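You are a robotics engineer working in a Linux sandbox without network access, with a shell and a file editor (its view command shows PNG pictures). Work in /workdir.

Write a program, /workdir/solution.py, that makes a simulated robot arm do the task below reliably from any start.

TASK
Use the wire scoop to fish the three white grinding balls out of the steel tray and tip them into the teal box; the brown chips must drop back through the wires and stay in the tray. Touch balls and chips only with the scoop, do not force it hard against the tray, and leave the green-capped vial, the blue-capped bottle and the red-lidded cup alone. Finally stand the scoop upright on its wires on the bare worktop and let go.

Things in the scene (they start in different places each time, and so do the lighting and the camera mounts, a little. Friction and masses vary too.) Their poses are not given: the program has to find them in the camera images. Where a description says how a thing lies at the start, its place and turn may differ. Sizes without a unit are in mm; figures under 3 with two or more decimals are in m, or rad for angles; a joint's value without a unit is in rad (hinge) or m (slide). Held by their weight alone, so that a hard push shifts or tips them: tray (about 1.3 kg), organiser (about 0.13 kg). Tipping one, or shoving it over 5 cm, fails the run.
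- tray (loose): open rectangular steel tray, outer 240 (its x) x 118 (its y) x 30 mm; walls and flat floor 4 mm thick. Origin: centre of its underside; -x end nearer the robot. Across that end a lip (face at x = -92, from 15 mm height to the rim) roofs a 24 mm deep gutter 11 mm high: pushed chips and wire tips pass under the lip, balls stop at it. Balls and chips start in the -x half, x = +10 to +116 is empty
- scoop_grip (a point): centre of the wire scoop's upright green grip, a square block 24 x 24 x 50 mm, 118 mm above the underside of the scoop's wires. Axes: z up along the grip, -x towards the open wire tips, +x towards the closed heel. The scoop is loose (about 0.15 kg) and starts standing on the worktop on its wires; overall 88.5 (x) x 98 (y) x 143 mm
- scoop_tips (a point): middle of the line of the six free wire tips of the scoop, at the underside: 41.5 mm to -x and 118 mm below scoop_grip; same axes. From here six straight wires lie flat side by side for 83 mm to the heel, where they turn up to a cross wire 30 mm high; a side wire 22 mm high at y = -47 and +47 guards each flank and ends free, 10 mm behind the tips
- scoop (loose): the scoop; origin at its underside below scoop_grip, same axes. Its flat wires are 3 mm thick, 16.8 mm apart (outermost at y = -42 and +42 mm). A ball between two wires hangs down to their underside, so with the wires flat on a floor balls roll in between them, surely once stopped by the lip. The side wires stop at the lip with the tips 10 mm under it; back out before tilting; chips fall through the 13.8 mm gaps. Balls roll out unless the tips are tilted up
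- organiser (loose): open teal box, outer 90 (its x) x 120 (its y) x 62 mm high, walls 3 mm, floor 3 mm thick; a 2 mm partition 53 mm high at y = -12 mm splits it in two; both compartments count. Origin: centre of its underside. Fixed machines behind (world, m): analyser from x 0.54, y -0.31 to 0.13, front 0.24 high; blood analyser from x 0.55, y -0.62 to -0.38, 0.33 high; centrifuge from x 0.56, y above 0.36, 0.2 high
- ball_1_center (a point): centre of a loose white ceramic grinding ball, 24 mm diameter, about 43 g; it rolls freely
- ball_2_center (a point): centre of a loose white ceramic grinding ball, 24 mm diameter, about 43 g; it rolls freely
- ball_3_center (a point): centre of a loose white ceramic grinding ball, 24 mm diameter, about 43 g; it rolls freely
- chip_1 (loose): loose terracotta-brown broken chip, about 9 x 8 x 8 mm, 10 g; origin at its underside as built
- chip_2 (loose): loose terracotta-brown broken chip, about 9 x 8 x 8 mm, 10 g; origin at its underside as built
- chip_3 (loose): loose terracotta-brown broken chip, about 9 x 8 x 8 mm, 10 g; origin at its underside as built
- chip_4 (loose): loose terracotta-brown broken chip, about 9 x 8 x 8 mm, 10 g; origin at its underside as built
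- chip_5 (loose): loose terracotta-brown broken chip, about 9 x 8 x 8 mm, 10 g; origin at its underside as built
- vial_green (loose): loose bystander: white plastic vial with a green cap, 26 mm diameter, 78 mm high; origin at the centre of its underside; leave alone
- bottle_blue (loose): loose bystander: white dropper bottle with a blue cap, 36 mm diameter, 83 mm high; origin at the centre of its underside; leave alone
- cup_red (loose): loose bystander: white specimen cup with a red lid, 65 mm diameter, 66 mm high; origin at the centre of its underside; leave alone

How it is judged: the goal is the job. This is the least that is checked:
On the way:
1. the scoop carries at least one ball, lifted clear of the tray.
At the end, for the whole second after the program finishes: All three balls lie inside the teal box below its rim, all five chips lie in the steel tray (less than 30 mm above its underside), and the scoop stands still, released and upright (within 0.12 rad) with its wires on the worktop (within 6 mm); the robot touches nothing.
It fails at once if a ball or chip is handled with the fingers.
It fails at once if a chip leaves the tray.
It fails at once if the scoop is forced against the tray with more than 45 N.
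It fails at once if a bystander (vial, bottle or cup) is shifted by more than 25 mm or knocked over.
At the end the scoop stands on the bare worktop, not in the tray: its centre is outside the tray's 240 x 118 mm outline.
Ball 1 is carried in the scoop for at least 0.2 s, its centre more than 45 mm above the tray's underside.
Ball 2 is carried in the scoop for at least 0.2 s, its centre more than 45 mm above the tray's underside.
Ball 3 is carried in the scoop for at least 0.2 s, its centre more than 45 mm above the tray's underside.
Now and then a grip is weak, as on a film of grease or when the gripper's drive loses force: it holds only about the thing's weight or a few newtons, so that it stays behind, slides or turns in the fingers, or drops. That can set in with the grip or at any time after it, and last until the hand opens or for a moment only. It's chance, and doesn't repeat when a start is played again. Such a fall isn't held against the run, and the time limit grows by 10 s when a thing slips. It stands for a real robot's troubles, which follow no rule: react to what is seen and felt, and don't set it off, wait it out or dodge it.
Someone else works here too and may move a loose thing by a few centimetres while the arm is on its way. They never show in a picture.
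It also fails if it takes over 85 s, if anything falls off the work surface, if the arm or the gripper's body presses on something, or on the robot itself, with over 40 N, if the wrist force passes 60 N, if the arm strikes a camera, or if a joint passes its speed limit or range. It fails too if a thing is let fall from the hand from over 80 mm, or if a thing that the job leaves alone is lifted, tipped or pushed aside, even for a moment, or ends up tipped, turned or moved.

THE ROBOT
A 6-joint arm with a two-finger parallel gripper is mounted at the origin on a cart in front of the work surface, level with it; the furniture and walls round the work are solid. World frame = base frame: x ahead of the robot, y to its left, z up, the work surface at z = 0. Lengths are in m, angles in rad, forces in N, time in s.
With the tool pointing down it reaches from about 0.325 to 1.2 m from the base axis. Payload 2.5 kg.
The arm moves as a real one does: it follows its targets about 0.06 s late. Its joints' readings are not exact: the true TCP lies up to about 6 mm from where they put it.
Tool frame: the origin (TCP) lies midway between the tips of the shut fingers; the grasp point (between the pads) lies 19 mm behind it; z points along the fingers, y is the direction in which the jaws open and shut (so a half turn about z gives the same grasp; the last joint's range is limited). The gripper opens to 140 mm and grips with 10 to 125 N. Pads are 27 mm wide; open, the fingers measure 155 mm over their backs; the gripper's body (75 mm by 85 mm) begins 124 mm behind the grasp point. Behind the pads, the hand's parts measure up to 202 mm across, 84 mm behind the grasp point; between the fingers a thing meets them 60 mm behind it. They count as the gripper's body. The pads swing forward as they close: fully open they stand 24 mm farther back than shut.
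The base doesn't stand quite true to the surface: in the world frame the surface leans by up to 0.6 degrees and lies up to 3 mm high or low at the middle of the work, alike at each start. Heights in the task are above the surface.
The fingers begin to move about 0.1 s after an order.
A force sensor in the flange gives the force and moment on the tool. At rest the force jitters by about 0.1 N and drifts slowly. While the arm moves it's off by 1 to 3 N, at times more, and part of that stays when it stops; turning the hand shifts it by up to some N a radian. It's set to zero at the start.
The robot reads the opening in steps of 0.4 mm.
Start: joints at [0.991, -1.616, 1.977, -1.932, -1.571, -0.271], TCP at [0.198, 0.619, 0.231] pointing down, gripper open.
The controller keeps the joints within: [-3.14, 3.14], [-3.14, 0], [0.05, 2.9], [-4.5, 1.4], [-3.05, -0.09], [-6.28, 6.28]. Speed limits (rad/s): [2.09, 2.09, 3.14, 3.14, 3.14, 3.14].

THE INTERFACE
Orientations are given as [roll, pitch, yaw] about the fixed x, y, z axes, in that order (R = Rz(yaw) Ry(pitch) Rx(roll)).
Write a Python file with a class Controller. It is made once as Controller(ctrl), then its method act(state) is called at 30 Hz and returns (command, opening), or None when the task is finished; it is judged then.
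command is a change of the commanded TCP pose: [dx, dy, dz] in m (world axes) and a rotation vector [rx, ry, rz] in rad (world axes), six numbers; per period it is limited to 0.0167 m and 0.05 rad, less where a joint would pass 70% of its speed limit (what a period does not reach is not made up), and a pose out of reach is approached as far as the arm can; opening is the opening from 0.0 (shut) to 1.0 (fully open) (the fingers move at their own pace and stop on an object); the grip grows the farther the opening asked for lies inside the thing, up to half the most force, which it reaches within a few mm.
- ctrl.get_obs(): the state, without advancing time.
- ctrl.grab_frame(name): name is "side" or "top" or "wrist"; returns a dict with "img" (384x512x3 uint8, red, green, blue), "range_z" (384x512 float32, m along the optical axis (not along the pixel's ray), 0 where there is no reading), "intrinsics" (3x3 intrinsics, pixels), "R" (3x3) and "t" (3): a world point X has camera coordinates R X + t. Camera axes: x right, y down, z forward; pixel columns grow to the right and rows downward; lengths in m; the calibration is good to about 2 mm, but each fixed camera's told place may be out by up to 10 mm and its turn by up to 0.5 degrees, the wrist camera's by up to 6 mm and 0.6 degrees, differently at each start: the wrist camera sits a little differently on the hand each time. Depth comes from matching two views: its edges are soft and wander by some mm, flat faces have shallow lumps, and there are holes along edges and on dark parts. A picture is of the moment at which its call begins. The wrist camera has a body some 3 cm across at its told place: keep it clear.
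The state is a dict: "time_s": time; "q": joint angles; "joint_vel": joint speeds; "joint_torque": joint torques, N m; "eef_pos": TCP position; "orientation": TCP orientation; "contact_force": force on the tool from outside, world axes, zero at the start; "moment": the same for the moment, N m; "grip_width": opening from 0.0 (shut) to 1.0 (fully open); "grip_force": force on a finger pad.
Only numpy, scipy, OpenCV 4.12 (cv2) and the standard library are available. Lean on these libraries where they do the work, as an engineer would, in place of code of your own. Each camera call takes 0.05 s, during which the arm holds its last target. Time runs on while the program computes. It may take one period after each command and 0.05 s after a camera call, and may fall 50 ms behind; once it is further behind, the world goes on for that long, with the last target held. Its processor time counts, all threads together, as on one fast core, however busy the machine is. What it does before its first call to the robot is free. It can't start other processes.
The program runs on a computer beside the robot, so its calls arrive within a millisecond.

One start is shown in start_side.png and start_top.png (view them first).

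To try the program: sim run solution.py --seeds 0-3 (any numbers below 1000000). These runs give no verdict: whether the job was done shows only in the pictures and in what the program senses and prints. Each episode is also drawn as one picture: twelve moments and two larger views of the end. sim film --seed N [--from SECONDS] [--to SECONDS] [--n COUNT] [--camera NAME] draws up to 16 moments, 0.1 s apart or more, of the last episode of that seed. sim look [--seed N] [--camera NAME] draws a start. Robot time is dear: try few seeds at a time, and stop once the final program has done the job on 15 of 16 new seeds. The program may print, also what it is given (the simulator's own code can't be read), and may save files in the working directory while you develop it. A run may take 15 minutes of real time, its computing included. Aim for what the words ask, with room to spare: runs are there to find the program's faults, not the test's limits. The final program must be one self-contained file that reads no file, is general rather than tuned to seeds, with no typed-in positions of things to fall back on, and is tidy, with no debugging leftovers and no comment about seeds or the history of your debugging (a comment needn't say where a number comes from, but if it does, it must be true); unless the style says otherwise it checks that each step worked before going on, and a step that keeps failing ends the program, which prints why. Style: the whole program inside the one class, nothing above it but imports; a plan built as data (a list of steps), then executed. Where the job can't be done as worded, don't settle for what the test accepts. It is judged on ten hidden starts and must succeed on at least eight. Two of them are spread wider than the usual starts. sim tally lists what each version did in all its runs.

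View /workdir/start_side.png

View /workdir/start_top.png

```bash
cd /workdir; ls -la; sim --help; sim run --help; sim look --help; sim film --help; nproc; python3 -V; python3 -c "import matplotlib; print(matplotlib.__version__)"
```

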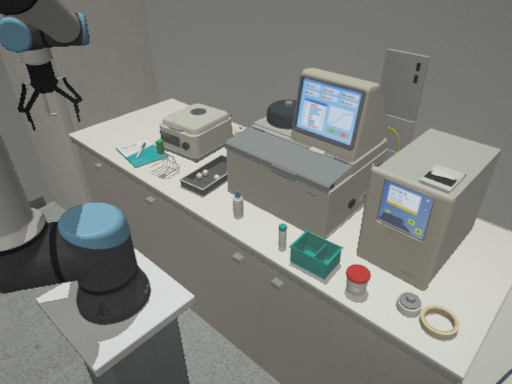

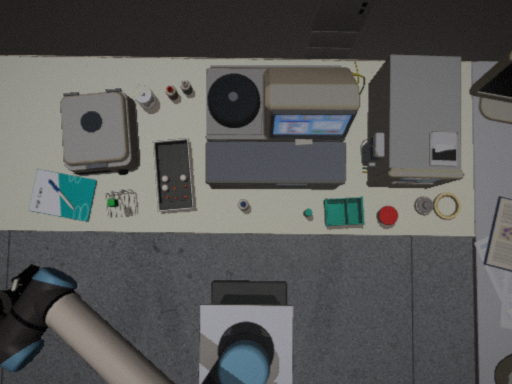

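```text
total 580
drwxr-xr-x  3 agent agent   4096 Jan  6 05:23 .
drwxr-xr-x 23 root  root    4096 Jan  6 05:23 ..
drwxr-xr-x  2 agent agent   4096 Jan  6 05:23 pics
-rw-r--r--  1 agent agent 278197 Jan  1  1970 start_side.png
-rw-r--r--  1 agent agent 302809 Jan  1  1970 start_top.png
usage: sim [-h] {run,look,film,tally} ...

positional arguments:
  {run,look,film,tally}

options:
  -h, --help            show this help message and exit
usage: sim run [-h] [--seeds SEEDS] [--film] program

positional arguments:
  program

options:
  -h, --help     show this help message and exit
  --seeds SEEDS
  --film
usage: sim look [-h] [--seed SEED] [--camera CAMERA]

options:
  -h, --help       show this help message and exit
  --seed SEED
  --camera CAMERA
usage: sim film [-h] [--seed SEED] [--from START] [--to STOP] [--n N]
                [--camera CAMERA]

options:
  -h, --help       show this help message and exit
  --seed SEED
  --from START
  --to STOP
  --n N
  --camera CAMERA
4
Python 3.13.15
Traceback (most recent call last):
  File "<string>", line 1, in <module>
    import matplotlib; print(matplotlib.__version__)
    ^^^^^^^^^^^^^^^^^
ModuleNotFoundError: No module named 'matplotlib'
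```

```bash
cd /workdir; mkdir -p dev data; cat > dev/probe.py <<'E'
import numpy as np, pickle, time, os
class Controller:
    def __init__(s, ctrl):
        s.c=ctrl
    def act(s, st):
        print(st)
        d={n:s.c.grab_frame(n) for n in ("side","top","wrist")}
        d['st']=st
        for n in ("side","top","wrist"):
            f=d[n]; print(n,f['intrinsics'],f['R'],-f['R'].T@f['t'])
        pickle.dump(d,open('/workdir/data/p_%d.pkl'%(time.time()*1000),'wb'))
        return None
E
sim run dev/probe.py --seeds 0-5; ls data pics
```

```text
seed 0: ran (1.45 s)
  peaks (forces smoothed over 0.04 s; joint_speed as a share of its limit): {'wrist_N': 0.02, 'joint_speed': 0.0}
  printed:
    {'time_s': 0.0, 'q': array([ 0.99099873, -1.61630047,  1.97740258, -1.93189963, -1.57080054,
           -0.27100352]), 'joint_vel': array([ 0.00039214, -0.00040686, -0.00137027, -0.00014028, -0.0013355 ,
            0.00032247]), 'joint_torque': array([ 1.57487489e-01, -3.97708741e+01, -4.46440948e+01, -4.32248811e+00,
           -6.95896790e-03,  2.58948301e-02]), 'eef_pos': array([0.19755394, 0.61926444, 0.23121218]), 'orientation': array([ 3.14158827e+00, -2.21132428e-08,  1.26200226e+00]), 'contact_force': array([0., 0., 0.]), 'moment': array([-4.32450013e-05, -6.08470984e-04,  3.68070426e-04]), 'grip_force': 0.0, 'grip_width': 0.998785714285714}
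    side [[404.78073091   0.         260.06991014]
     [  0.         404.78073091 190.32109915]
     [  0.           0.           1.        ]] [[ 0.65331317 -0.7569035  -0.01670341]
     [-0.42435651 -0.34782934 -0.83602411]
     [ 0.62697963  0.55327376 -0.54843841]] [-0.30888161 -0.7850747   0.82194928]
    top [[499.54623651   0.         256.80494874]
     [  0.         499.54623651 194.7087449 ]
     [  0.           0.           1.        ]] [[-1.88298368e-04 -9.99974172e-01  7.18474462e-03]
     [-9.94903757e-01 -5.37096404e-04 -1.00827702e-01]
     [ 1.00828956e-01 -7.16711511e-03 -9.94877959e-01]] [ 0.3831557  -0.00678188  1.73175659]
    wrist [[311.1757409    0.         257.6925617 ]
     [  0.         311.1757409  193.04795137]
     [  0.           0.           1.        ]] [[ 0.9526211  -0.30415573 -0.00152488]
     [-0.29402516 -0.92215217  0.25136544]
     [-0.07786041 -0.23900767 -0.96789105]] [0.23603881 0.69713216 0.45542709]
seed 1: ran (1.45 s)
  peaks (forces smoothed over 0.04 s; joint_speed as a share of its limit): {'wrist_N': 0.02, 'joint_speed': 0.0}
  printed:
    {'time_s': 0.0, 'q': array([ 0.99100038, -1.61629896,  1.97740028, -1.93190127, -1.57080008,
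           -0.27099917]), 'joint_vel': array([-0.00040213,  0.00015304, -0.00120086,  0.00028995,  0.00087471,
            0.00132465]), 'joint_torque': array([  0.17153462, -39.85581697, -44.61203437,  -4.31286823,
             0.06462208,   0.06030646]), 'eef_pos': array([0.19755385, 0.61926649, 0.23121293]), 'orientation': array([ 3.14158807e+00, -2.48265641e-06,  1.26199955e+00]), 'contact_force': array([0., 0., 0.]), 'moment': array([0.00705252, 0.00470141, 0.00265747]), 'grip_force': 0.0, 'grip_width': 0.998785714285714}
    side [[404.78073091   0.         260.06991014]
     [  0.         404.78073091 190.32109915]
     [  0.           0.           1.        ]] [[ 0.65790252 -0.75309954 -0.00231459]
     [-0.43503805 -0.37753388 -0.81744117]
     [ 0.61474073  0.53880354 -0.57600745]] [-0.29124998 -0.78035582  0.84565089]
    top [[499.54623651   0.         256.80494874]
     [  0.         499.54623651 194.7087449 ]
     [  0.           0.           1.        ]] [[-0.0191293  -0.99979679  0.00636003]
     [-0.99648709  0.01854646 -0.08166709]
     [ 0.08153254 -0.00789992 -0.99663937]] [ 0.3780049  -0.01600867  1.72413888]
    wrist [[311.1757409    0.         257.6925617 ]
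     [  0.         311.1757409  193.04795137]
     [  0.           0.           1.        ]] [[ 0.9526211  -0.30415573 -0.00152488]
     [-0.29402516 -0.92215217  0.25136544]
     [-0.07786041 -0.23900767 -0.96789105]] [0.23604077 0.69713131 0.45543057]
seed 2: ran (1.45 s)
  peaks (forces smoothed over 0.04 s; joint_speed as a share of its limit): {'wrist_N': 0.02, 'joint_speed': 0.0}
  printed:
    {'time_s': 0.0, 'q': array([ 0.99100259, -1.6162989 ,  1.97740134, -1.93189979, -1.57080187,
           -0.27099785]), 'joint_vel': array([-0.00054536, -0.00056407,  0.00051035,  0.00075216,  0.00031817,
           -0.00052209]), 'joint_torque': array([ 1.57720194e-01, -3.99129165e+01, -4.46466263e+01, -4.32377946e+00,
           -1.08120386e-03, -4.66770985e-02]), 'eef_pos': array([0.1975524 , 0.61926563, 0.23121202]), 'orientation': array([3.14158704e+00, 5.00701770e-07, 1.26200044e+00]), 'contact_force': array([0., 0., 0.]), 'moment': array([-0.00010826,  0.00102458,  0.00077263]), 'grip_force': 0.0, 'grip_width': 0.998785714285714}
    side [[404.78073091   0.         260.06991014]
     [  0.         404.78073091 190.32109915]
     [  0.           0.           1.        ]] [[ 0.66998549 -0.74228921 -0.01123244]
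     [-0.40746416 -0.35504266 -0.84137843]
     [ 0.62055814  0.56828816 -0.54032968]] [-0.28505329 -0.78296958  0.84147742]
    top [[499.54623651   0.         256.80494874]
     [  0.         499.54623651 194.7087449 ]
     [  0.           0.           1.        ]] [[-2.99516157e-02 -9.99551131e-01 -6.60781522e-04]
     [-9.94452758e-01  2.98655158e-02 -1.00855157e-01]
     [ 1.00829621e-01 -2.36365891e-03 -9.94900900e-01]] [ 0.36769574 -0.02524474  1.75750626]
    wrist [[311.1757409    0.         257.6925617 ]
     [  0.         311.1757409  193.04795137]
     [  0.           0.           1.        ]] [[ 0.9526211  -0.30415573 -0.00152488]
     [-0.29402516 -0.92215217  0.25136544]
     [-0.07786041 -0.23900767 -0.96789105]] [0.23603249 0.69713166 0.45542959]
seed 3: ran (1.45 s)
  peaks (forces smoothed over 0.04 s; joint_speed as a share of its limit): {'wrist_N': 0.02, 'joint_speed': 0.0}
  printed:
    {'time_s': 0.0, 'q': array([ 0.991001  , -1.6162992 ,  1.9773997 , -1.93189997, -1.57079786,
           -0.27100004]), 'joint_vel': array([-7.34513040e-04,  5.24446156e-04, -9.43516440e-05,  9.80795538e-04,
           -6.04693398e-04, -2.52362677e-04]), 'joint_torque': array([ 1.03503991e-01, -4.00088495e+01, -4.46612196e+01, -4.25110602e+00,
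            2.94863738e-02, -9.30541602e-03]), 'eef_pos': array([0.19755272, 0.61926692, 0.23121331]), 'orientation': array([ 3.14159033e+00, -2.62022950e-06,  1.26200104e+00]), 'contact_force': array([0., 0., 0.]), 'moment': array([-0.00555206,  0.00086961,  0.00423248]), 'grip_force': 0.0, 'grip_width': 0.998785714285714}
    side [[404.78073091   0.         260.06991014]
     [  0.         404.78073091 190.32109915]
     [  0.           0.           1.        ]] [[ 0.68011192 -0.7322044   0.03639358]
     [-0.38561108 -0.39951483 -0.83168022]
     [ 0.62349969  0.55160187 -0.55406093]] [-0.30940126 -0.78365614  0.8388126 ]
    top [[499.54623651   0.         256.80494874]
     [  0.         499.54623651 194.7087449 ]
     [  0.           0.           1.        ]] [[-0.01232956 -0.99990692  0.00584314]
     [-0.99609713  0.0117714  -0.08747538]
     [ 0.08739846 -0.00689887 -0.99614954]] [ 0.38249614 -0.02545751  1.75161938]
    wrist [[311.1757409    0.         257.6925617 ]
     [  0.         311.1757409  193.04795137]
     [  0.           0.           1.        ]] [[ 0.9526211  -0.30415573 -0.00152488]
     [-0.29402516 -0.92215217  0.25136544]
     [-0.07786041 -0.23900767 -0.96789105]] [0.2360361  0.69713154 0.45542989]
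seed 4: ran (1.45 s)
  peaks (forces smoothed over 0.04 s; joint_speed as a share of its limit): {'wrist_N': 0.02, 'joint_speed': 0.0}
  printed:
    {'time_s': 0.0, 'q': array([ 0.99100077, -1.61629889,  1.97740088, -1.93189865, -1.57079973,
           -0.27100015]), 'joint_vel': array([-0.00030775,  0.00022255, -0.00054675, -0.00017494, -0.00090792,
            0.00059568]), 'joint_torque': array([ 1.46423319e-01, -3.99631765e+01, -4.46615098e+01, -4.29809135e+00,
           -5.90120987e-02, -3.54634581e-02]), 'eef_pos': array([0.19755281, 0.61926557, 0.23121218]), 'orientation': array([3.14158928e+00, 5.85452423e-07, 1.26200092e+00]), 'contact_force': array([0., 0., 0.]), 'moment': array([ 0.00098489, -0.00184208,  0.00862001]), 'grip_force': 0.0, 'grip_width': 0.998785714285714}
    side [[404.78073091   0.         260.06991014]
     [  0.         404.78073091 190.32109915]
     [  0.           0.           1.        ]] [[ 0.66336106 -0.74799719  0.02126758]
     [-0.40275087 -0.38084446 -0.83231558]
     [ 0.63066936  0.54356021 -0.55389391]] [-0.30241941 -0.78045865  0.8462959 ]
    top [[499.54623651   0.         256.80494874]
     [  0.         499.54623651 194.7087449 ]
     [  0.           0.           1.        ]] [[-0.03549002 -0.99932884  0.00907331]
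     [-0.99413952  0.03437514 -0.10249378]
     [ 0.10211309 -0.01265765 -0.99469226]] [ 0.38102876 -0.01841373  1.71901072]
    wrist [[311.1757409    0.         257.6925617 ]
     [  0.         311.1757409  193.04795137]
     [  0.           0.           1.        ]] [[ 0.9526211  -0.30415573 -0.00152488]
     [-0.29402516 -0.92215217  0.25136544]
     [-0.07786041 -0.23900767 -0.96789105]] [0.2360448  0.69713107 0.45543131]
seed 5: ran (1.45 s)
  peaks (forces smoothed over 0.04 s; joint_speed as a share of its limit): {'wrist_N': 0.02, 'joint_speed': 0.0}
  printed:
    {'time_s': 0.0, 'q': array([ 0.99100112, -1.61630063,  1.97740045, -1.93190248, -1.57079942,
           -0.27100222]), 'joint_vel': array([ 1.29887559e-04,  1.16275337e-03, -7.80012142e-04, -6.87396603e-04,
           -2.37991277e-05,  3.04407345e-04]), 'joint_torque': array([ 1.52830699e-01, -4.00818992e+01, -4.47263914e+01, -4.26823507e+00,
           -7.63979163e-02,  3.01417168e-02]), 'eef_pos': array([0.19755334, 0.61926698, 0.23121402]), 'orientation': array([ 3.14158798e+00, -5.28037108e-06,  1.26200334e+00]), 'contact_force': array([0., 0., 0.]), 'moment': array([-0.00829582, -0.00291773, -0.00070775]), 'grip_force': 0.0, 'grip_width': 0.998785714285714}
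    side [[404.78073091   0.         260.06991014]
     [  0.         404.78073091 190.32109915]
     [  0.           0.           1.        ]] [[ 0.6849746  -0.72844755 -0.01319002]
     [-0.40859908 -0.36909944 -0.83475289]
     [ 0.60320527  0.57717395 -0.55046674]] [-0.28246363 -0.79101353  0.83383785]
    top [[499.54623651   0.         256.80494874]
     [  0.         499.54623651 194.7087449 ]
     [  0.           0.           1.        ]] [[-0.022525   -0.99972081  0.00713646]
     [-0.99389536  0.02162146 -0.10818744]
     [ 0.10800294 -0.00952982 -0.9941049 ]] [ 0.35662268 -0.01876581  1.75013285]
    wrist [[311.1757409    0.         257.6925617 ]
     [  0.         311.1757409  193.04795137]
     [  0.           0.           1.        ]] [[ 0.9526211  -0.30415573 -0.00152488]
     [-0.29402516 -0.92215217  0.25136544]
     [-0.07786041 -0.23900767 -0.96789105]] [0.23603071 0.69713211 0.45542773]
6 run
data:
p_1799213017496.pkl
p_1799213017547.pkl
p_1799213017577.pkl
p_1799213017599.pkl
p_1799213021524.pkl
p_1799213021587.pkl

pics:
```

```bash
cd /workdir; cat > dev/u.py <<'E'
import numpy as np, cv2, pickle, glob
def cloud(f):
    z=f['range_z']; K=f['intrinsics']; v,u=np.indices(z.shape)
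    P=np.stack([(u-K[0,2])/K[0,0]*z,(v-K[1,2])/K[1,1]*z,z],-1)
    return (P-f['t'])@f['R']
def up(im,k): return cv2.resize(im,None,fx=k,fy=k,interpolation=cv2.INTER_CUBIC)
def hm(f,lo=-.01,hi=.15):
    z=cloud(f)[...,2]; im=cv2.applyColorMap(np.clip((z-lo)/(hi-lo)*255,0,255).astype(np.uint8),cv2.COLORMAP_TURBO); im[f['range_z']==0]=0; return im
def bgr(f): return f['img'][...,::-1].copy()
E
cat > dev/v1.py <<'E'
from u import *
D=[pickle.load(open(p,'rb')) for p in sorted(glob.glob('../data/p_*'))]
cv2.imwrite('../pics/a.png',np.vstack([np.hstack([up(bgr(d['top'])[120:250,20:430],2),up(hm(d['top'])[120:250,20:430],2)]) for d in D]))
cv2.imwrite('../pics/b.png',np.vstack([np.hstack([bgr(d['wrist']),hm(d['wrist']),up(bgr(d['side'])[110:238,110:280],3)]) for d in D[:3]]))
E
cd dev; python3 v1.py
```

View /workdir/pics/a.png

View /workdir/pics/b.png

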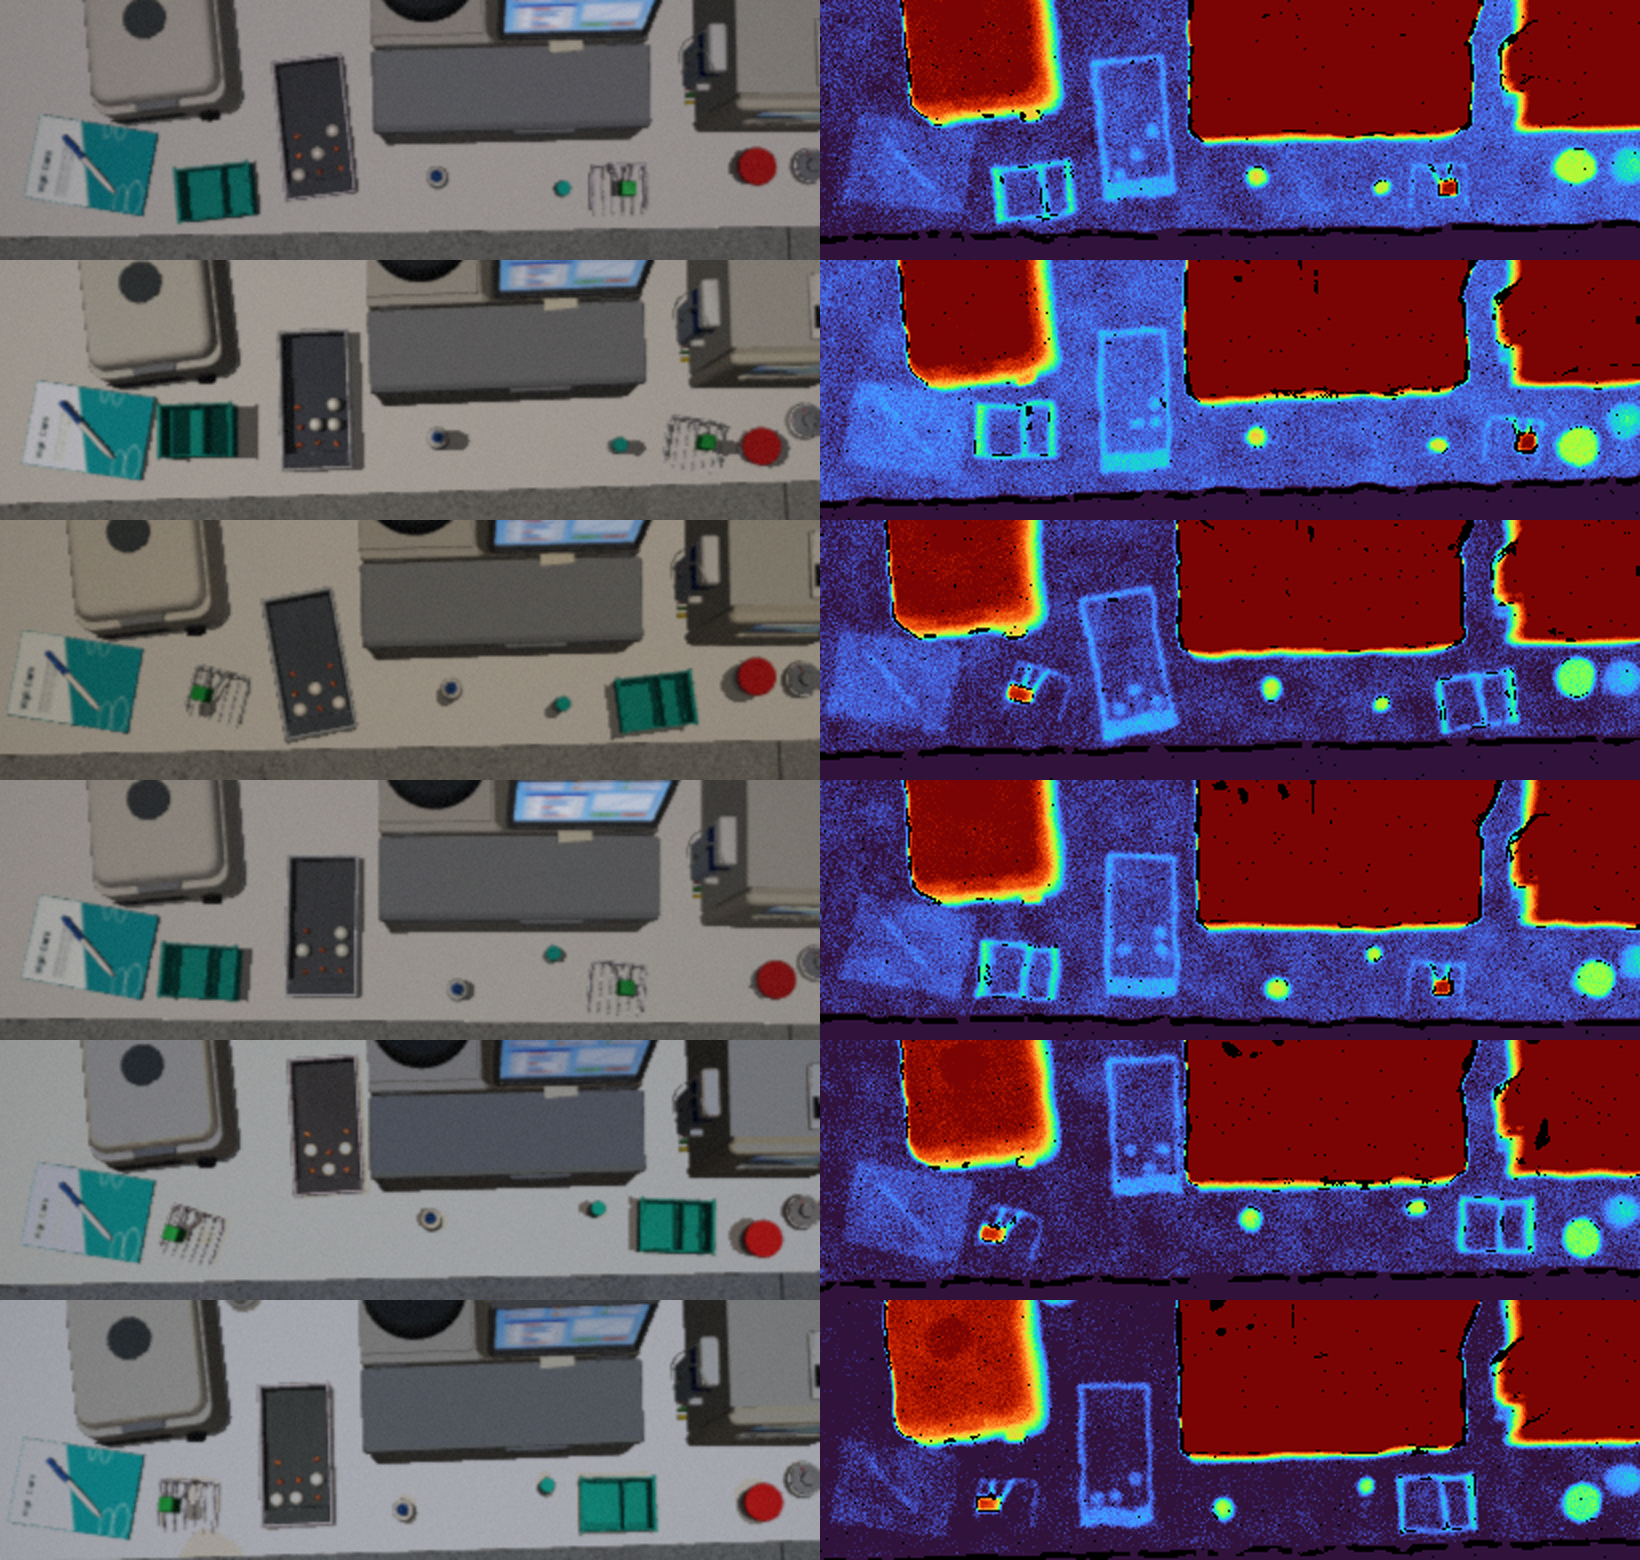

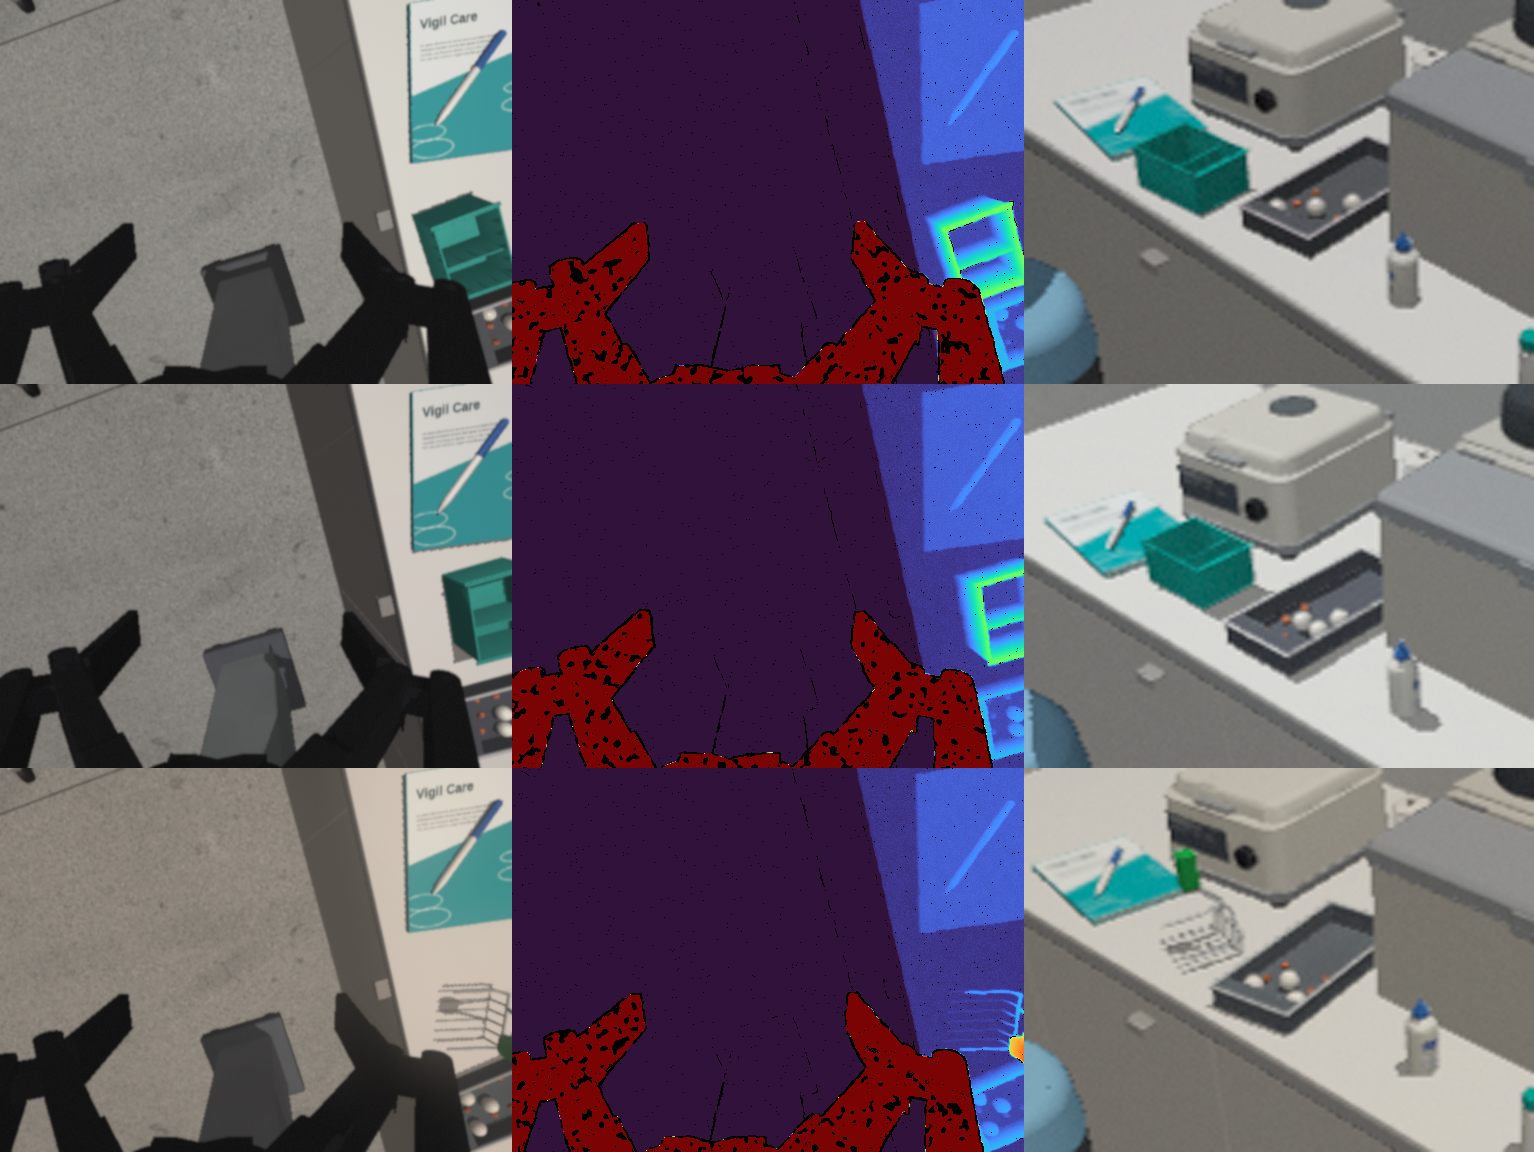

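```bash
cd /workdir/dev; cat > v2.py <<'E'
from u import *
from scipy import ndimage as ni
D=[pickle.load(open(p,'rb')) for p in sorted(glob.glob('../data/p_*'))]
np.set_printoptions(precision=3,suppress=True)
for d in D:
    f=d['top']; P=cloud(f); hsv=cv2.cvtColor(f['img'],cv2.COLOR_RGB2HSV); ok=f['range_z']>0
    m=ok&(P[...,0]>.3)&(P[...,0]<.9)&(abs(P[...,1])<.7)&(abs(P[...,2])<.02)
    Q=P[m]
    for i in range(4):
        A=np.c_[Q[:,:2],np.ones(len(Q))]; c=np.linalg.lstsq(A,Q[:,2],rcond=None)[0]; r=Q[:,2]-A@c; Q=Q[abs(r)<2*r.std()]
    print('plane',c,r.std(),'edge',np.percentile(Q[:,0],.2))
    h=P[...,2]-(P[...,0]*c[0]+P[...,1]*c[1]+c[2])
    roi=ok&(P[...,0]>.3)&(P[...,0]<.8)&(abs(P[...,1])<.7)
    for name,m in dict(green=(hsv[...,0]>45)&(hsv[...,0]<72)&(hsv[...,1]>120)&(h>.05),teal=(hsv[...,0]>72)&(hsv[...,0]<100)&(hsv[...,1]>120)&(h>.03)&(h<.1),tray=(h>.012)&(h<.04)&(hsv[...,1]<90)).items():
        L,n=ni.label(m&roi,np.ones((3,3)))
        for i in range(1,n+1):
            k=L==i
            if k.sum()>(12 if name!='tray' else 200):
                r=cv2.minAreaRect(P[k][:,:2].astype(np.float32)); print('  ',name,k.sum(),np.array(r[0]),np.array(r[1]),round(r[2],1),np.median(hsv[k],0),np.percentile(h[k],[50,90]))
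f=D[0]['top'];P=cloud(f)
im=np.zeros((300,700),np.float32); k=(f['range_z']>0)&(P[...,0]>.3)&(P[...,0]<.9)&(abs(P[...,1])<.7)
np.maximum.at(im,(((.9-P[k][:,0])/.002).astype(int),((.7-P[k][:,1])/.002).astype(int)),P[k][:,2])
im=cv2.dilate(im,np.ones((2,2)))
for x in (.55,.58,.62,.66,.7,.74): print(x,np.array([im[int((.9-x)/.002)-3:int((.9-x)/.002)+3,int((.7-y)/.002)-5:int((.7-y)/.002)+5].max() for y in np.arange(.5,-.62,-.06)]).round(2))
E
python3 v2.py
cat > probe2.py <<'E'
import numpy as np, pickle, time, cv2
from scipy.spatial.transform import Rotation as Rot
class Controller:
    def __init__(s, ctrl):
        s.c=ctrl; s.g=s.run(); s.log={}; s.tr=[]; s.op=1.
    def act(s, st):
        s.st=st; s.tr.append(st)
        return next(s.g,None)
    def cloud(s,f):
        z=f['range_z']; K=f['intrinsics']; v,u=np.indices(z.shape)
        return (np.stack([(u-K[0,2])/K[0,0]*z,(v-K[1,2])/K[1,1]*z,z],-1)-f['t'])@f['R']
    def move(s,p,yaw,T,pitch=0):
        R=Rot.from_euler('y',pitch)*Rot.from_euler('xyz',[np.pi,0,yaw]); dp=np.array(p)-s.p; dr=(R*s.R.inv()).as_rotvec(); n=int(T*30)
        u=np.linspace(0,1,n+1); u=u*u*(3-2*u)
        for d in np.diff(u): yield np.r_[dp*d,dr*d],s.op
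        s.p=np.array(p);s.R=R
        for i in range(10): yield np.zeros(6),s.op
        print(round(s.st['time_s'],2),(s.st['eef_pos']-s.p).round(4),(Rot.from_euler('xyz',s.st['orientation'])*R.inv()).as_rotvec().round(4),s.st['contact_force'].round(2),s.st['grip_width']*140,s.st['grip_force'])
    def snap(s,n,cam='wrist'):
        f=s.c.grab_frame(cam); f['st']=s.st; s.log[n]=f; return f
    def green(s,f):
        P=s.cloud(f); hsv=cv2.cvtColor(f['img'],cv2.COLOR_RGB2HSV)
        m=(hsv[...,0]>45)&(hsv[...,0]<72)&(hsv[...,1]>120)&(P[...,2]>.125)&(P[...,2]<.16)&(P[...,0]<.55)
        return np.median(P[m],0)
    def run(s):
        s.p=s.st['eef_pos'].copy(); s.R=Rot.from_euler('xyz',s.st['orientation'])
        g=s.green(s.snap('top','top'))
        s.op=.45
        yield from s.move([.5,.24,.25],np.pi,2.5); s.snap('tray')
        yield from s.move([g[0],g[1],.23],np.pi,2); g=s.green(s.snap('s1'))
        yield from s.move([g[0],g[1],.17],np.pi,.7); s.snap('s2')
        yield from s.move([g[0],g[1],.105],np.pi,.8); s.snap('s3')
        s.op=0
        yield from s.move([g[0],g[1],.105],np.pi,.8); s.snap('s4')
        yield from s.move([g[0],g[1],.22],np.pi,.8); s.snap('s5');s.snap('side','side')
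        yield from s.move([.47,.24,.22],np.pi,2); s.snap('s6')
        yield from s.move([.62,.24,.16],np.pi,1); s.snap('s7'); s.snap('top2','top');s.snap('side2','side')
        s.log['tr']=s.tr
        pickle.dump(s.log,open('/workdir/data/q_%d.pkl'%(time.time()*1000),'wb'))
E
cd ..; sim run dev/probe2.py --seeds 3-5
```

```text
plane [-0.005 -0.009  0.005] 0.004551691791166703 edge 0.40015559586612437
   green 50 [ 0.46  -0.288] [0.023 0.019] 84.9 [ 67.  177.  122.5] [0.13  0.141]
   teal 80 [0.473 0.35 ] [0.086 0.013] 3.8 [ 87.  218.5  82.5] [0.041 0.049]
   teal 29 [0.492 0.408] [0.036 0.039] 9.2 [ 88. 205.  55.] [0.036 0.043]
   teal 93 [0.46  0.464] [0.086 0.024] 12.7 [ 87. 204.  59.] [0.047 0.054]
   teal 35 [ 0.465 -0.186] [0.023 0.017] 89.1 [ 87. 211. 115.] [0.068 0.075]
   tray 800 [0.578 0.243] [0.253 0.133] 6.5 [137.  19.  69.] [0.021 0.029]
   tray 338 [ 0.506 -0.642] [0.108 0.084] 84.3 [110.  18.  86.] [0.024 0.035]
plane [ 0.003 -0.001  0.005] 0.004366372772188593 edge 0.41009703911667317
   green 56 [ 0.469 -0.411] [0.03  0.023] 80.0 [ 66.  193.   91.5] [0.138 0.145]
   teal 92 [0.524 0.511] [0.019 0.088] 89.9 [ 86. 211.  62.] [0.044 0.055]
   teal 70 [0.522 0.39 ] [0.089 0.02 ] 7.9 [ 86.  217.5  75. ] [0.04  0.048]
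   teal 13 [0.548 0.438] [0.006 0.028] 82.4 [ 86. 230.  41.] [0.035 0.037]
   teal 40 [ 0.473 -0.276] [0.024 0.024] 53.3 [ 86.  210.5  99. ] [0.072 0.081]
   tray 744 [0.571 0.252] [0.256 0.128] 1.0 [111.  16.  64.] [0.022 0.031]
   tray 361 [ 0.505 -0.635] [0.125 0.088] 88.7 [21. 20. 96.] [0.023 0.035]
plane [ 0.     0.002 -0.004] 0.004660569384217523 edge 0.3952975038141639
   green 60 [0.479 0.412] [0.026 0.019] 72.5 [ 65.  198.5  90.5] [0.13  0.143]
   teal 85 [ 0.464 -0.393] [0.088 0.014] 4.9 [ 84. 202.  62.] [0.046 0.056]
   teal 16 [ 0.488 -0.342] [0.01  0.024] 89.2 [ 85. 215.  40.] [0.035 0.041]
   teal 59 [ 0.449 -0.279] [0.088 0.011] 5.5 [ 85. 220.  80.] [0.042 0.048]
   teal 20 [ 0.444 -0.348] [0.052 0.006] 4.3 [ 84.  218.5  50.5] [0.033 0.037]
   teal 36 [ 0.455 -0.177] [0.024 0.017] 89.6 [ 84. 208. 100.] [0.073 0.079]
   tray 863 [0.538 0.256] [0.257 0.133] 10.1 [27. 16. 62.] [0.022 0.031]
   tray 276 [ 0.494 -0.595] [0.068 0.063] 70.1 [18. 20. 77.] [0.026 0.036]
plane [-0.005 -0.002  0.003] 0.004511320497502719 edge 0.4048709173991191
   green 37 [ 0.455 -0.258] [0.02  0.022] 1.9 [ 67. 191.  98.] [0.138 0.144]
   teal 99 [0.487 0.506] [0.013 0.086] 84.8 [ 86. 202.  56.] [0.046 0.055]
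   teal 27 [0.515 0.431] [0.028 0.018] 13.7 [ 87. 218.  68.] [0.037 0.044]
   teal 36 [ 0.516 -0.151] [0.019 0.024] 85.8 [ 86. 209. 102.] [0.066 0.077]
   teal 86 [0.48  0.392] [0.02  0.085] 86.5 [ 87.  216.5  85.5] [0.042 0.05 ]
   teal 14 [0.485 0.44 ] [0.008 0.017] 72.5 [ 87.  213.5  94. ] [0.036 0.042]
   tray 795 [0.568 0.246] [0.255 0.132] 2.6 [120.  11.  63.] [0.021 0.029]
   tray 365 [ 0.503 -0.64 ] [0.118 0.094] 89.1 [22. 18. 96.] [0.022 0.034]
plane [ 0.005 -0.004 -0.006] 0.004783523523991193 edge 0.39993668813558086
   green 57 [0.473 0.463] [0.032 0.02 ] 73.1 [ 67. 194. 123.] [0.129 0.14 ]
   teal 76 [ 0.477 -0.326] [0.019 0.089] 88.2 [ 85.  219.   98.5] [0.04  0.049]
   teal 27 [ 0.516 -0.373] [0.049 0.013] 69.6 [ 86. 179.  59.] [0.037 0.042]
   teal 106 [ 0.472 -0.437] [0.017 0.086] 87.3 [ 86. 211.  43.] [0.045 0.056]
   teal 42 [ 0.504 -0.244] [0.027 0.018] 86.4 [ 85.  211.  129.5] [0.073 0.081]
   teal 16 [ 0.442 -0.389] [0.011 0.024] 81.2 [ 85. 214.  44.] [0.035 0.042]
   tray 779 [0.668 0.223] [0.254 0.134] 3.8 [150.  15.  65.] [0.021 0.029]
   tray 361 [ 0.495 -0.636] [0.125 0.091] 89.8 [26. 16. 98.] [0.021 0.035]
plane [-0.004 -0.002 -0.008] 0.004452212435047239 edge 0.39005418941654
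   green 51 [0.477 0.457] [0.026 0.016] 88.4 [ 67. 195. 122.] [0.128 0.141]
   teal 92 [ 0.454 -0.338] [0.087 0.016] 6.3 [ 86.  214.   69.5] [0.042 0.053]
   teal 43 [ 0.489 -0.16 ] [0.023 0.023] 73.8 [ 86. 206. 133.] [0.065 0.076]
   teal 49 [ 0.456 -0.219] [0.007 0.088] 89.6 [ 86. 196. 111.] [0.04  0.045]
   teal 26 [ 0.446 -0.291] [0.041 0.006] 2.9 [ 86. 216. 102.] [0.035 0.04 ]
   tray 874 [0.561 0.268] [0.255 0.129] 0.5 [120.  14.  84.] [0.021 0.03 ]
   tray 308 [ 0.476 -0.635] [0.135 0.055] 72.1 [105.  12. 103.] [0.025 0.035]
0.55 [0.   0.   0.01 0.   0.02 0.02 0.02 0.23 0.23 0.23 0.23 0.23 0.23 0.23
 0.01 0.02 0.26 0.18 0.32]
0.58 [0.01 0.   0.01 0.01 0.01 0.03 0.02 0.24 0.23 0.24 0.24 0.24 0.24 0.24
 0.04 0.02 0.33 0.34 0.34]
0.62 [0.16 0.16 0.14 0.01 0.01 0.01 0.08 0.24 0.24 0.24 0.24 0.24 0.24 0.24
 0.05 0.28 0.32 0.32 0.34]
0.66 [0.16 0.16 0.16 0.02 0.01 0.02 0.04 0.24 0.24 0.24 0.25 0.25 0.24 0.25
 0.   0.28 0.32 0.32 0.34]
0.7 [0.16 0.16 0.16 0.02 0.02 0.03 0.1  0.25 0.25 0.25 0.46 0.46 0.41 0.47
 0.04 0.28 0.32 0.32 0.33]
0.74 [0.17 0.16 0.15 0.01 0.01 0.01 0.12 0.3  0.3  0.26 0.47 0.48 0.47 0.47
 0.18 0.02 0.32 0.32 0.32]
seed 3: ran (15.17 s)
  peaks (forces smoothed over 0.04 s; joint_speed as a share of its limit): {'wrist_N': 3.03, 'joint_speed': 0.53}; upsets: ['scoop was moved 25 mm at 4.2 s']
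  printed:
    2.88 [ 0. -0. -0.] [ 0.  0. -0.] [-3.64 -0.65 -0.55] 63.01199999999999 0.0
    5.27 [-0. -0. -0.] [ 0.  0. -0.] [-3.07 -0.6  -1.65] 63.01199999999999 0.0
    6.35 [ 0.  0. -0.] [0. 0. 0.] [-2.86 -0.11 -0.17] 63.01199999999999 0.0
    7.53 [ 0. -0. -0.] [ 0.  0. -0.] [-2.92 -1.07 -0.72] 63.01199999999999 0.0
    8.72 [ 0.0001 -0.0001  0.0002] [-0.0003 -0.0002 -0.    ] [-3.38 -0.61  1.4 ] 22.301999999999996 61.385167837142944
    9.9 [-0.0001  0.0001 -0.0001] [ 0.0002  0.0002 -0.    ] [-3.01 -0.94 -2.12] 22.301999999999996 61.12202525138855
    12.33 [-0.0001 -0.     -0.0001] [-0.      0.0003  0.    ] [-3.12 -1.43 -2.34] 22.301999999999996 61.12017631530762
    13.72 [-0.0001 -0.     -0.0001] [-0.      0.0003 -0.    ] [-3.23 -0.79 -2.07] 22.301999999999996 61.11893892288208
seed 4: ran (15.17 s)
  peaks (forces smoothed over 0.04 s; joint_speed as a share of its limit): {'wrist_N': 3.4, 'joint_speed': 0.53}
  printed:
    2.88 [ 0. -0.  0.] [ 0.  0. -0.] [7.31 1.16 0.17] 63.01199999999999 0.0
    5.27 [-0.  0. -0.] [0. 0. 0.] [ 8.21  0.2  -0.28] 63.01199999999999 0.0
    6.35 [-0.  0. -0.] [-0.  0. -0.] [ 8.21 -0.17 -0.12] 63.01199999999999 0.0
    7.53 [-0. -0. -0.] [-0.  0. -0.] [8.47 0.43 0.24] 63.01199999999999 0.0
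    8.72 [0. 0. 0.] [ 0.0001 -0.0001 -0.    ] [9.05 0.91 0.19] 21.947999999999993 63.08741788455656
    9.9 [-0.0001 -0.0001 -0.0002] [-0.0002  0.0003  0.    ] [ 8.41 -0.54 -2.51] 21.947999999999993 62.723801735479725
    12.33 [-0.0001 -0.     -0.0002] [-0.      0.0004 -0.    ] [ 8.38  0.74 -2.09] 21.947999999999993 62.72467506816611
    13.72 [-0.0002 -0.     -0.0002] [-0.      0.0004 -0.    ] [ 7.47  0.58 -2.03] 21.947999999999993 62.73502505617216
seed 5: ran (15.17 s)
  peaks (forces smoothed over 0.04 s; joint_speed as a share of its limit): {'wrist_N': 3.3, 'joint_speed': 0.53}
  printed:
    2.88 [ 0. -0. -0.] [-0.  0. -0.] [-1.88 -6.29 -0.06] 63.01199999999999 0.0
    5.27 [-0.  0. -0.] [-0.  0.  0.] [-1.58 -5.79  0.57] 63.01199999999999 0.0
    6.35 [ 0.  0. -0.] [-0.  0.  0.] [-0.7  -6.14  0.19] 63.01199999999999 0.0
    7.53 [ 0. -0. -0.] [-0.  0. -0.] [-1.59 -6.24  0.09] 63.01199999999999 0.0
    8.72 [0.0002 0.0001 0.0002] [ 0.0002 -0.0004 -0.    ] [-1.66 -6.63  2.14] 25.842 55.84691289346665
    9.9 [-0.0001 -0.0001 -0.0002] [-0.0001  0.0003 -0.    ] [-0.94 -5.25 -1.19] 25.842 55.953152873553336
    12.33 [-0.0001 -0.     -0.0002] [-0.      0.0003 -0.    ] [-1.13 -5.44 -1.29] 25.842 55.963346902281046
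    13.72 [-0.0001 -0.     -0.0002] [-0.      0.0003 -0.    ] [-1.93 -6.27 -1.88] 25.842 55.91297881677747
seed 3 drawn, picture: /workdir/pics/film_9_3.png
seed 4 drawn, picture: /workdir/pics/film_9_4.png
seed 5 drawn, picture: /workdir/pics/film_9_5.png
3 run
```

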